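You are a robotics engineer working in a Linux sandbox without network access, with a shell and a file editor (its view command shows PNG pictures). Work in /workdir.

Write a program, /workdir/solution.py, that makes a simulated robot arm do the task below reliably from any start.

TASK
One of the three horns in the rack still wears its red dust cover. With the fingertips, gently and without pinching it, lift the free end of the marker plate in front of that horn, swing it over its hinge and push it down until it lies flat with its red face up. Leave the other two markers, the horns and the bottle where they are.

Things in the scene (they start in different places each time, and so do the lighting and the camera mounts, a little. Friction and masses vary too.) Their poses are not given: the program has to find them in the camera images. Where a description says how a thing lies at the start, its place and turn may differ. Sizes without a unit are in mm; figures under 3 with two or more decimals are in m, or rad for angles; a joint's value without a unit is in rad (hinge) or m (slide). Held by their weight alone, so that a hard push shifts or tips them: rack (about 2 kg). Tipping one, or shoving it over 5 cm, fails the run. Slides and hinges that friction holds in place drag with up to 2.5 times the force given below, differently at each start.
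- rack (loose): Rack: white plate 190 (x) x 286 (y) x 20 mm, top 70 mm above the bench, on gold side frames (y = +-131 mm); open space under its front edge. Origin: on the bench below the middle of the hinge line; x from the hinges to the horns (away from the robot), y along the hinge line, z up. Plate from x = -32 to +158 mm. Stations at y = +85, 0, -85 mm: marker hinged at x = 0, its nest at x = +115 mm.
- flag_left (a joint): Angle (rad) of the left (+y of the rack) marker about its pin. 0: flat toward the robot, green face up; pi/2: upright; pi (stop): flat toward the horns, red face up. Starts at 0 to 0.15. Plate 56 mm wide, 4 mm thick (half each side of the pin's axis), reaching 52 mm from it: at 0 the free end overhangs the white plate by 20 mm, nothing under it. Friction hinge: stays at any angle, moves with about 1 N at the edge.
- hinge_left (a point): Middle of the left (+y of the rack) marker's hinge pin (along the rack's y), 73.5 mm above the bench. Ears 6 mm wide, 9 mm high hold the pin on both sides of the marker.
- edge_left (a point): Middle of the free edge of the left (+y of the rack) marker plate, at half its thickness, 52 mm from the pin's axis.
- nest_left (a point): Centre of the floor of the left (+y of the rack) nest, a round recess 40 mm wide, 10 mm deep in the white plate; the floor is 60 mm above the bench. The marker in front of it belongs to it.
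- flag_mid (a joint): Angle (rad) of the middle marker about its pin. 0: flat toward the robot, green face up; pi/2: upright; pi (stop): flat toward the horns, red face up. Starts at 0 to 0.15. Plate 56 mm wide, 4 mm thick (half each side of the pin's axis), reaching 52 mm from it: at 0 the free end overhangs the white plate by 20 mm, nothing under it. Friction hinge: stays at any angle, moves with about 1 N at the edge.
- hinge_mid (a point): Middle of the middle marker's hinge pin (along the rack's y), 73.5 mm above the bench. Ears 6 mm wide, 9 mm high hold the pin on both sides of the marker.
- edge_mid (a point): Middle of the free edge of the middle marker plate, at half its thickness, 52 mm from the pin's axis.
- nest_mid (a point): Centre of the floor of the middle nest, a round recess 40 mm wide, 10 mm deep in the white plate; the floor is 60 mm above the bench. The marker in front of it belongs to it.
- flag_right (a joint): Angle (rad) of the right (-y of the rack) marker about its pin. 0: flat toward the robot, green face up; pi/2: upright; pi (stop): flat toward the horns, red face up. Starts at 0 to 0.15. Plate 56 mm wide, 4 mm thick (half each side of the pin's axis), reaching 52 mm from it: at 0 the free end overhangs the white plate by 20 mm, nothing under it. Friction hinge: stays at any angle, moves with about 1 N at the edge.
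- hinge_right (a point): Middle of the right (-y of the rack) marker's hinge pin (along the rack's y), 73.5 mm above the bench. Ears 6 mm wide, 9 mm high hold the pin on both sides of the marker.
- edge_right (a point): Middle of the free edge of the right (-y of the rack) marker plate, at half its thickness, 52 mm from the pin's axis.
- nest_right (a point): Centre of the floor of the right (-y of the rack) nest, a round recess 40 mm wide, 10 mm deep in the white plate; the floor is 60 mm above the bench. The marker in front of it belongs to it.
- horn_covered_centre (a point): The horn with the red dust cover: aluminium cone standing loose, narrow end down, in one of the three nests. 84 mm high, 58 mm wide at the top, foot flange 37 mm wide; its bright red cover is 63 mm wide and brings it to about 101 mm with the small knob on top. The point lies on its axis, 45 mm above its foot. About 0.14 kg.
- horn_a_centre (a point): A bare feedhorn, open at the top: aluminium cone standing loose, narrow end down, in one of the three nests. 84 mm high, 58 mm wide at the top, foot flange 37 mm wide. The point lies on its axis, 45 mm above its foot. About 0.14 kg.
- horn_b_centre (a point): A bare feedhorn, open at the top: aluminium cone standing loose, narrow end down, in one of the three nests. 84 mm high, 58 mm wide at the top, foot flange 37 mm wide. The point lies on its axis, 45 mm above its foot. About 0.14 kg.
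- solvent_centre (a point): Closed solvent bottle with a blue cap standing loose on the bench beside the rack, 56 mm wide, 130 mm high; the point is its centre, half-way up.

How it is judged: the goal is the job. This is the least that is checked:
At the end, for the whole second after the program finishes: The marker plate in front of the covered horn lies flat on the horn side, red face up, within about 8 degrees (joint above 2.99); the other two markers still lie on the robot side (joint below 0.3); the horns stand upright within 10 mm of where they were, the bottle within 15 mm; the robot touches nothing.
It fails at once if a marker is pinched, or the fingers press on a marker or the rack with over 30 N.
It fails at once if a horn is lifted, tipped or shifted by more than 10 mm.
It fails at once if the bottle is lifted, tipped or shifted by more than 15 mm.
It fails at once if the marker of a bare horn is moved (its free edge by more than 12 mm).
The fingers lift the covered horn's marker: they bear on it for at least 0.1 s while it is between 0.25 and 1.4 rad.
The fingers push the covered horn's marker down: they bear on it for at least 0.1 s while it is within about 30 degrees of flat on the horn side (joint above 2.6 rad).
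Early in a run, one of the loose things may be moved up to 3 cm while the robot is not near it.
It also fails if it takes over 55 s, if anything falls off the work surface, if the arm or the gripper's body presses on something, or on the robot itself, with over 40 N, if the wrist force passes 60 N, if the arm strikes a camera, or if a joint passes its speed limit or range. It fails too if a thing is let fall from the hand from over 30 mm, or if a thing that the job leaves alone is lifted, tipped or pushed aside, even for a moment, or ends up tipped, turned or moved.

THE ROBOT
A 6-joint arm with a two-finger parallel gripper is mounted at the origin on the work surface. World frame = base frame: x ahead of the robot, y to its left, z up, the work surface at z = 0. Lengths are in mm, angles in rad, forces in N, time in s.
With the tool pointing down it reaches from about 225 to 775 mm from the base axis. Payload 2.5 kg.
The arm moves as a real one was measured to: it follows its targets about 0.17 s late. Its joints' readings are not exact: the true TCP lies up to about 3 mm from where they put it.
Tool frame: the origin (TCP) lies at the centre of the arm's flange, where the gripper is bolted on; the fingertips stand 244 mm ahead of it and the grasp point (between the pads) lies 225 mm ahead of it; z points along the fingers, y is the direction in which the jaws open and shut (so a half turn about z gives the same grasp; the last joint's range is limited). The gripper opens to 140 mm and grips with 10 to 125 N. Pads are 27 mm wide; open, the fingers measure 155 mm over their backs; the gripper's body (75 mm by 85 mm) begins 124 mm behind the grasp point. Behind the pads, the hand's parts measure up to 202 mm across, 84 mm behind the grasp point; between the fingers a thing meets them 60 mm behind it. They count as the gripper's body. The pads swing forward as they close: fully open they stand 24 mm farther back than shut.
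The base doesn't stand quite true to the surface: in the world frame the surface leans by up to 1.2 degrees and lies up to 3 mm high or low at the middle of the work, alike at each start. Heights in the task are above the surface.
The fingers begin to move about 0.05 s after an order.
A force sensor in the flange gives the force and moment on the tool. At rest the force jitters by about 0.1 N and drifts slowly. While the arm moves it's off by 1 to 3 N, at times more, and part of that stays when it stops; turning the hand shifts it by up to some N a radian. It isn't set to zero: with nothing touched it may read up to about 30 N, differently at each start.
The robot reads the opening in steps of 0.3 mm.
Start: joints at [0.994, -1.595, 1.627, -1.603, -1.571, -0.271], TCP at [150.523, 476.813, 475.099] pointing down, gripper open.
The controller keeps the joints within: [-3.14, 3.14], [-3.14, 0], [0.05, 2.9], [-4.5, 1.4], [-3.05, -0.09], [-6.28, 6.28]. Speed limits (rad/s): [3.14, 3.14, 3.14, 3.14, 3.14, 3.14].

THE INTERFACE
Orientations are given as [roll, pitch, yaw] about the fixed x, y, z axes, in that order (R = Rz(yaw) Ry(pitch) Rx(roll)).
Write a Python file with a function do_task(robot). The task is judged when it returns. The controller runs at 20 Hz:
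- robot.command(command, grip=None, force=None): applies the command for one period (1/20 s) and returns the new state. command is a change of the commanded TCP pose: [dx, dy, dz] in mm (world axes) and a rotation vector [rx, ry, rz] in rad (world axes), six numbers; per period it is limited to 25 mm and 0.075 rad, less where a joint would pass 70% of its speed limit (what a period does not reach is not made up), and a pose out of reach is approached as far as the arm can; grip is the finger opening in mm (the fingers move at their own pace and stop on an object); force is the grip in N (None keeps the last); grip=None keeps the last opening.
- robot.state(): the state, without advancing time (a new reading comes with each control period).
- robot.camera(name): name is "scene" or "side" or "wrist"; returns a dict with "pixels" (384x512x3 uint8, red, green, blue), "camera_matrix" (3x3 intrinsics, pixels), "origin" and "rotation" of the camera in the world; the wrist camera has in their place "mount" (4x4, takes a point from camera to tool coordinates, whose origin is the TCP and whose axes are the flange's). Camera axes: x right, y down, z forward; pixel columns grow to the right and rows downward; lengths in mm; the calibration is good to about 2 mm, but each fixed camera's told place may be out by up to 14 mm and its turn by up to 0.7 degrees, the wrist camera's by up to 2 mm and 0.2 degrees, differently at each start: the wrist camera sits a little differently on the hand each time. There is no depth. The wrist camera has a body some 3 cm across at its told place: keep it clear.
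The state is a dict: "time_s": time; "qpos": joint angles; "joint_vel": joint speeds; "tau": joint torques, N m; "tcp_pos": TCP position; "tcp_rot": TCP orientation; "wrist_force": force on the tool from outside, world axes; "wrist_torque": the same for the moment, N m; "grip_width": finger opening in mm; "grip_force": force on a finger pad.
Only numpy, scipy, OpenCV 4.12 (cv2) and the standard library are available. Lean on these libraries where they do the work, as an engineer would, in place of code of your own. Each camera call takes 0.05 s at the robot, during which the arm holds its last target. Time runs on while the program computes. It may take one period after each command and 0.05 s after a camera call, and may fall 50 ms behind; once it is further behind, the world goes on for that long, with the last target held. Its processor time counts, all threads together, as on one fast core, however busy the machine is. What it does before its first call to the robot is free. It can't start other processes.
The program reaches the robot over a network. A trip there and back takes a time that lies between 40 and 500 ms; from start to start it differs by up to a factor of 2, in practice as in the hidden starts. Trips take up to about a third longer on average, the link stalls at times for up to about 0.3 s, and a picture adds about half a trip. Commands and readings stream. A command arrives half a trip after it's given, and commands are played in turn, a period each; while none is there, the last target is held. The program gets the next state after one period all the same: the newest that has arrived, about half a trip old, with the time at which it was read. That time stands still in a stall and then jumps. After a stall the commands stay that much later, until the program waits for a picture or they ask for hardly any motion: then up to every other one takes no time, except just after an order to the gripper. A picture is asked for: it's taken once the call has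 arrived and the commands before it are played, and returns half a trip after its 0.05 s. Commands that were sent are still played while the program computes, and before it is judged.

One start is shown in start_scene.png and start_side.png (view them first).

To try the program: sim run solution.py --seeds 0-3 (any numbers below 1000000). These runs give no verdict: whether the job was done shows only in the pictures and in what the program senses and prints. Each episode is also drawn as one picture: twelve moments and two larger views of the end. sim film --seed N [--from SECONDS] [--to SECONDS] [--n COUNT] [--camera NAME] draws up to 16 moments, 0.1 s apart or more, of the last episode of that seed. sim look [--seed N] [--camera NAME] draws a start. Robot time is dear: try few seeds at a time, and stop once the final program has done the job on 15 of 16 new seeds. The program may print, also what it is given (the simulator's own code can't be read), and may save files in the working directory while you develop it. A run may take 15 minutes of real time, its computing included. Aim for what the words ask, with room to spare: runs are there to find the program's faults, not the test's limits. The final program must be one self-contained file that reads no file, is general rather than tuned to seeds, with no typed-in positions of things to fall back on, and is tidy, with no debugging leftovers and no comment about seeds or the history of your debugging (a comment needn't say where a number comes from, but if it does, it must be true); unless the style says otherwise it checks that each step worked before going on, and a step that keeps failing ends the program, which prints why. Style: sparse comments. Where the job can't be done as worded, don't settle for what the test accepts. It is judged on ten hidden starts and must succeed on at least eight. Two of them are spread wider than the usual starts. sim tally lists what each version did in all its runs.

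View /workdir/start_scene.png

View /workdir/start_side.png

```bash
cd /workdir; ls -la; sim --help; sim run --help; sim look --help; sim film --help; nproc; python3 -c "import matplotlib"
```

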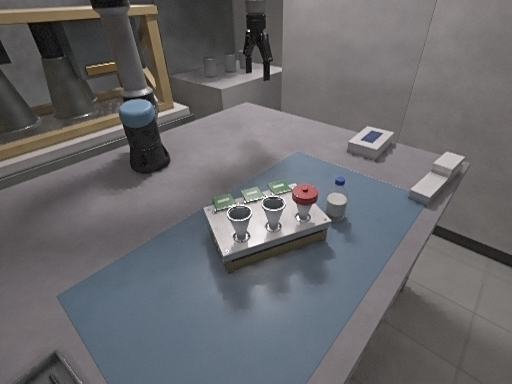

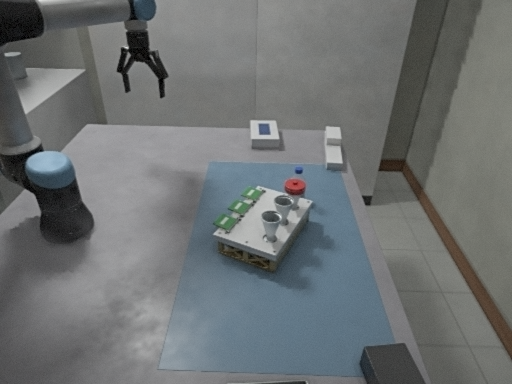

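```text
total 508
drwxr-xr-x  3 agent agent   4096 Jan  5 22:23 .
drwxr-xr-x 23 root  root    4096 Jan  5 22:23 ..
drwxr-xr-x  2 agent agent   4096 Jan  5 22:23 pics
-rw-r--r--  1 agent agent 250520 Jan  1  1970 start_scene.png
-rw-r--r--  1 agent agent 251252 Jan  1  1970 start_side.png
usage: sim [-h] {run,look,film,tally} ...

positional arguments:
  {run,look,film,tally}

options:
  -h, --help            show this help message and exit
usage: sim run [-h] [--seeds SEEDS] [--film] program

positional arguments:
  program

options:
  -h, --help     show this help message and exit
  --seeds SEEDS
  --film
usage: sim look [-h] [--seed SEED] [--camera CAMERA]

options:
  -h, --help       show this help message and exit
  --seed SEED
  --camera CAMERA
usage: sim film [-h] [--seed SEED] [--from START] [--to STOP] [--n N]
                [--camera CAMERA]

options:
  -h, --help       show this help message and exit
  --seed SEED
  --from START
  --to STOP
  --n N
  --camera CAMERA
4
Traceback (most recent call last):
  File "<string>", line 1, in <module>
    import matplotlib
ModuleNotFoundError: No module named 'matplotlib'
```

```bash
cd /workdir; for s in 1 2 3 4 5 6 7 8; do sim look --seed $s --camera side; done; sim look --seed 1 --camera wrist; sim look --seed 2; ls pics; python3 -c "import cv2,scipy;print(cv2.__version__,scipy.__version__)"
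```

```text
picture: /workdir/pics/look_1.png
picture: /workdir/pics/look_2.png
picture: /workdir/pics/look_3.png
picture: /workdir/pics/look_4.png
picture: /workdir/pics/look_5.png
picture: /workdir/pics/look_6.png
picture: /workdir/pics/look_7.png
picture: /workdir/pics/look_8.png
picture: /workdir/pics/look_9.png
picture: /workdir/pics/look_10.png
look_1.png
look_10.png
look_2.png
look_3.png
look_4.png
look_5.png
look_6.png
look_7.png
look_8.png
look_9.png
4.12.0 1.16.1
```

```bash
cd /workdir; python3 -c "
import cv2,numpy as np
I=[cv2.imread(f'pics/look_{i}.png') for i in range(1,11)]
print([i.shape for i in I])
I=[cv2.resize(i,(512,384)) for i in I]
cv2.imwrite('m.png',np.vstack([np.hstack(I[k:k+3]) for k in (0,3,6)]))"
```

View /workdir/m.png

```text
[(384, 512, 3), (384, 512, 3), (384, 512, 3), (384, 512, 3), (384, 512, 3), (384, 512, 3), (384, 512, 3), (384, 512, 3), (384, 512, 3), (384, 512, 3)]
```

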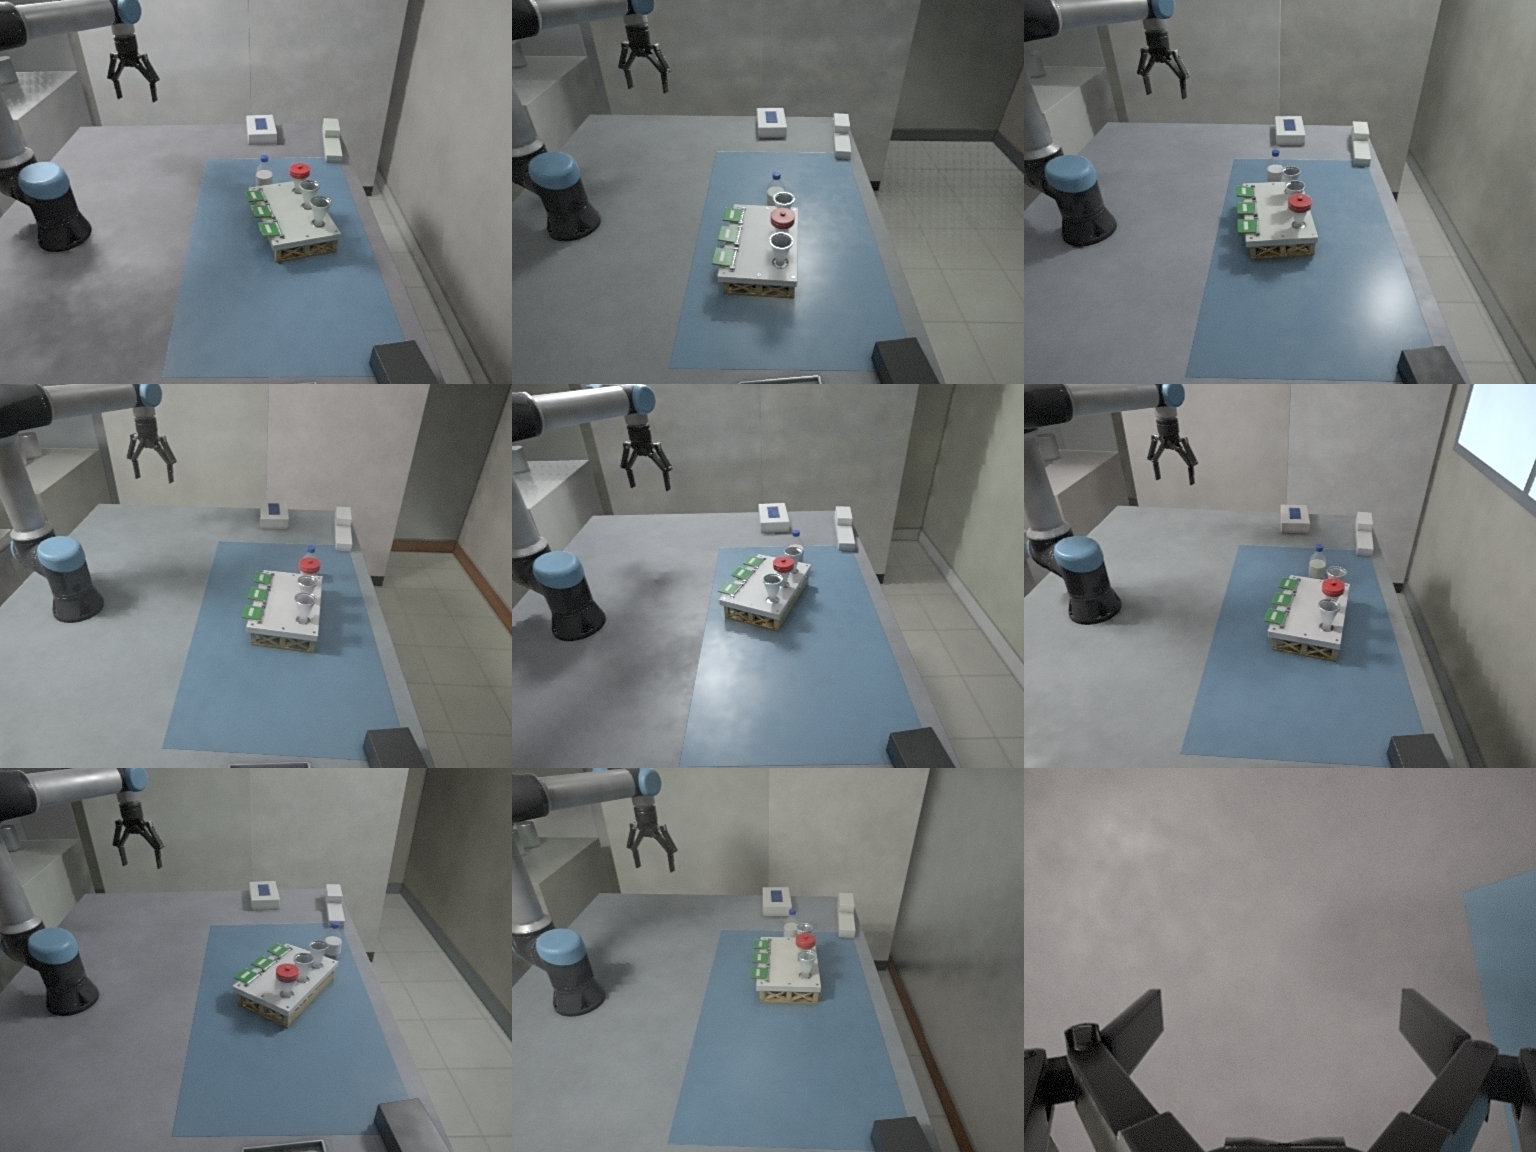

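```bash
cd /workdir; mkdir -p d; cat > p0.py <<'E'
import numpy as np,pickle,time,os
def do_task(robot):
    np.set_printoptions(precision=4,suppress=True)
    s=robot.state(); D={'s':s}
    n=len([f for f in os.listdir('d') if f.startswith('start')])
    for c in ('scene','side','wrist'):
        D[c]=robot.camera(c)
        if n==0: print(c,{k:np.array(v) for k,v in D[c].items() if k!='pixels'})
    print(s, robot.state()['time_s'])
    pickle.dump(D,open('d/start_%d.pk'%int(abs(D['side']['origin'][0])*1000),'wb'))
E
sim run p0.py --seeds 0-3; ls d
```

```text
seed 0: ran (1.82 s)
  peaks (forces smoothed over 0.04 s; joint_speed as a share of its limit): {'wrist_N': 0.05, 'joint_speed': 0.0}
  printed:
    scene {'camera_matrix': array([[280.3581,   0.    , 260.4074],
           [  0.    , 280.3581, 189.2032],
           [  0.    ,   0.    ,   1.    ]]), 'origin': array([ 969.5011, -436.0527,  549.4643]), 'rotation': array([-2.2013,  0.0005,  0.7239])}
    side {'camera_matrix': array([[389.0531,   0.    , 251.2731],
           [  0.    , 389.0531, 200.5684],
           [  0.    ,   0.    ,   1.    ]]), 'origin': array([ 595.7408, -926.5507,  714.1421]), 'rotation': array([-2.1527,  0.0114,  0.0244])}
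    wrist {'camera_matrix': array([[357.116 ,   0.    , 254.3041],
           [  0.    , 357.116 , 192.1407],
           [  0.    ,   0.    ,   1.    ]]), 'mount': array([[ 0.0003, -0.974 , -0.2265, 74.3073],
           [ 1.    ,  0.0007, -0.0019, -2.1685],
           [ 0.002 , -0.2265,  0.974 , 20.5264],
           [ 0.    ,  0.    ,  0.    ,  1.    ]])}
    {'time_s': 0.0, 'qpos': array([ 0.9937, -1.5945,  1.6272, -1.6035, -1.5708, -0.2713]), 'joint_vel': array([ 0.0008, -0.0003, -0.0004, -0.0014, -0.0002, -0.0004]), 'tau': array([ -0.3351, -22.5761, -23.6767,  -2.6757,  -0.0512,   0.0207]), 'tcp_pos': array([150.5252, 476.8123, 475.0989]), 'tcp_rot': array([ 3.1416, -0.    ,  1.265 ]), 'wrist_force': array([ 2.6405,  4.6432, -7.7499]), 'wrist_torque': array([ 0.1189, -0.1534, -0.0503]), 'grip_force': 0.0, 'grip_width': 139.896} 0.475
seed 1: ran (1.76 s)
  peaks (forces smoothed over 0.04 s; joint_speed as a share of its limit): {'wrist_N': 0.05, 'joint_speed': 0.0}
  printed:
    scene {'camera_matrix': array([[280.3581,   0.    , 260.4074],
           [  0.    , 280.3581, 189.2032],
           [  0.    ,   0.    ,   1.    ]]), 'origin': array([ 975.5354, -456.8816,  504.6589]), 'rotation': array([-2.1518, -0.006 ,  0.7046])}
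    side {'camera_matrix': array([[389.0531,   0.    , 251.2731],
           [  0.    , 389.0531, 200.5684],
           [  0.    ,   0.    ,   1.    ]]), 'origin': array([ 595.4051, -912.9014,  730.759 ]), 'rotation': array([-2.1716,  0.0399,  0.0018])}
    wrist {'camera_matrix': array([[357.116 ,   0.    , 254.3041],
           [  0.    , 357.116 , 192.1407],
           [  0.    ,   0.    ,   1.    ]]), 'mount': array([[ 0.0003, -0.974 , -0.2265, 74.3074],
           [ 1.    ,  0.0007, -0.0019, -2.1695],
           [ 0.002 , -0.2265,  0.974 , 20.5278],
           [ 0.    ,  0.    ,  0.    ,  1.    ]])}
    {'time_s': 0.0, 'qpos': array([ 0.9937, -1.5945,  1.6272, -1.6035, -1.5708, -0.2713]), 'joint_vel': array([ 0.0002,  0.0001, -0.0002, -0.001 ,  0.0015,  0.0003]), 'tau': array([ -0.3239, -22.644 , -23.651 ,  -2.668 ,   0.006 ,   0.0482]), 'tcp_pos': array([150.5252, 476.8123, 475.0989]), 'tcp_rot': array([ 3.1416, -0.    ,  1.265 ]), 'wrist_force': array([ 0.5722, -4.7344, -2.0067]), 'wrist_torque': array([-0.0414,  0.0232, -0.0485]), 'grip_force': 0.0, 'grip_width': 139.896} 0.425
seed 2: ran (2.03 s)
  peaks (forces smoothed over 0.04 s; joint_speed as a share of its limit): {'wrist_N': 0.05, 'joint_speed': 0.0}
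  printed:
    scene {'camera_matrix': array([[280.3581,   0.    , 260.4074],
           [  0.    , 280.3581, 189.2032],
           [  0.    ,   0.    ,   1.    ]]), 'origin': array([ 985.3217, -421.8016,  526.3152]), 'rotation': array([-2.2006,  0.02  ,  0.7411])}
    side {'camera_matrix': array([[389.0531,   0.    , 251.2731],
           [  0.    , 389.0531, 200.5684],
           [  0.    ,   0.    ,   1.    ]]), 'origin': array([ 595.0055, -905.1658,  754.4718]), 'rotation': array([-2.1926, -0.0014,  0.0094])}
    wrist {'camera_matrix': array([[357.116 ,   0.    , 254.3041],
           [  0.    , 357.116 , 192.1407],
           [  0.    ,   0.    ,   1.    ]]), 'mount': array([[ 0.0003, -0.974 , -0.2265, 74.3085],
           [ 1.    ,  0.0007, -0.0019, -2.1688],
           [ 0.002 , -0.2265,  0.974 , 20.5285],
           [ 0.    ,  0.    ,  0.    ,  1.    ]])}
    {'time_s': 0.0, 'qpos': array([ 0.9937, -1.5945,  1.6272, -1.6035, -1.5708, -0.2713]), 'joint_vel': array([ 0.0001, -0.0004,  0.001 , -0.0007,  0.0011, -0.0011]), 'tau': array([ -0.335 , -22.6897, -23.6787,  -2.6767,  -0.0465,  -0.0373]), 'tcp_pos': array([150.5194, 476.8141, 475.0989]), 'tcp_rot': array([ 3.1416, -0.    ,  1.265 ]), 'wrist_force': array([-0.2013, -1.551 , -6.7326]), 'wrist_torque': array([ 0.0533,  0.0945, -0.0218]), 'grip_force': 0.0, 'grip_width': 139.896} 0.6833
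seed 3: ran (2.02 s)
  peaks (forces smoothed over 0.04 s; joint_speed as a share of its limit): {'wrist_N': 0.05, 'joint_speed': 0.0}
  printed:
    scene {'camera_matrix': array([[280.3581,   0.    , 260.4074],
           [  0.    , 280.3581, 189.2032],
           [  0.    ,   0.    ,   1.    ]]), 'origin': array([ 987.7849, -436.8529,  528.886 ]), 'rotation': array([-2.2028,  0.0079,  0.7368])}
    side {'camera_matrix': array([[389.0531,   0.    , 251.2731],
           [  0.    , 389.0531, 200.5684],
           [  0.    ,   0.    ,   1.    ]]), 'origin': array([ 575.176 , -895.0816,  719.2571]), 'rotation': array([-2.1704,  0.0035,  0.0138])}
    wrist {'camera_matrix': array([[357.116 ,   0.    , 254.3041],
           [  0.    , 357.116 , 192.1407],
           [  0.    ,   0.    ,   1.    ]]), 'mount': array([[ 0.0003, -0.974 , -0.2265, 74.308 ],
           [ 1.    ,  0.0007, -0.0019, -2.1685],
           [ 0.002 , -0.2265,  0.974 , 20.5274],
           [ 0.    ,  0.    ,  0.    ,  1.    ]])}
    {'time_s': 0.0, 'qpos': array([ 0.9937, -1.5945,  1.6272, -1.6035, -1.5708, -0.2713]), 'joint_vel': array([-0.0001,  0.0004,  0.0006, -0.0005,  0.0004, -0.0009]), 'tau': array([ -0.3783, -22.7664, -23.6903,  -2.6186,  -0.0221,  -0.0074]), 'tcp_pos': array([150.5252, 476.8123, 475.0989]), 'tcp_rot': array([ 3.1416, -0.    ,  1.265 ]), 'wrist_force': array([2.2852, 0.1988, 0.6197]), 'wrist_torque': array([-0.0016, -0.0306, -0.0088]), 'grip_force': 0.0, 'grip_width': 139.896} 0.6583
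4 run
start_575176.pk
start_595005.pk
start_595405.pk
start_595740.pk
```

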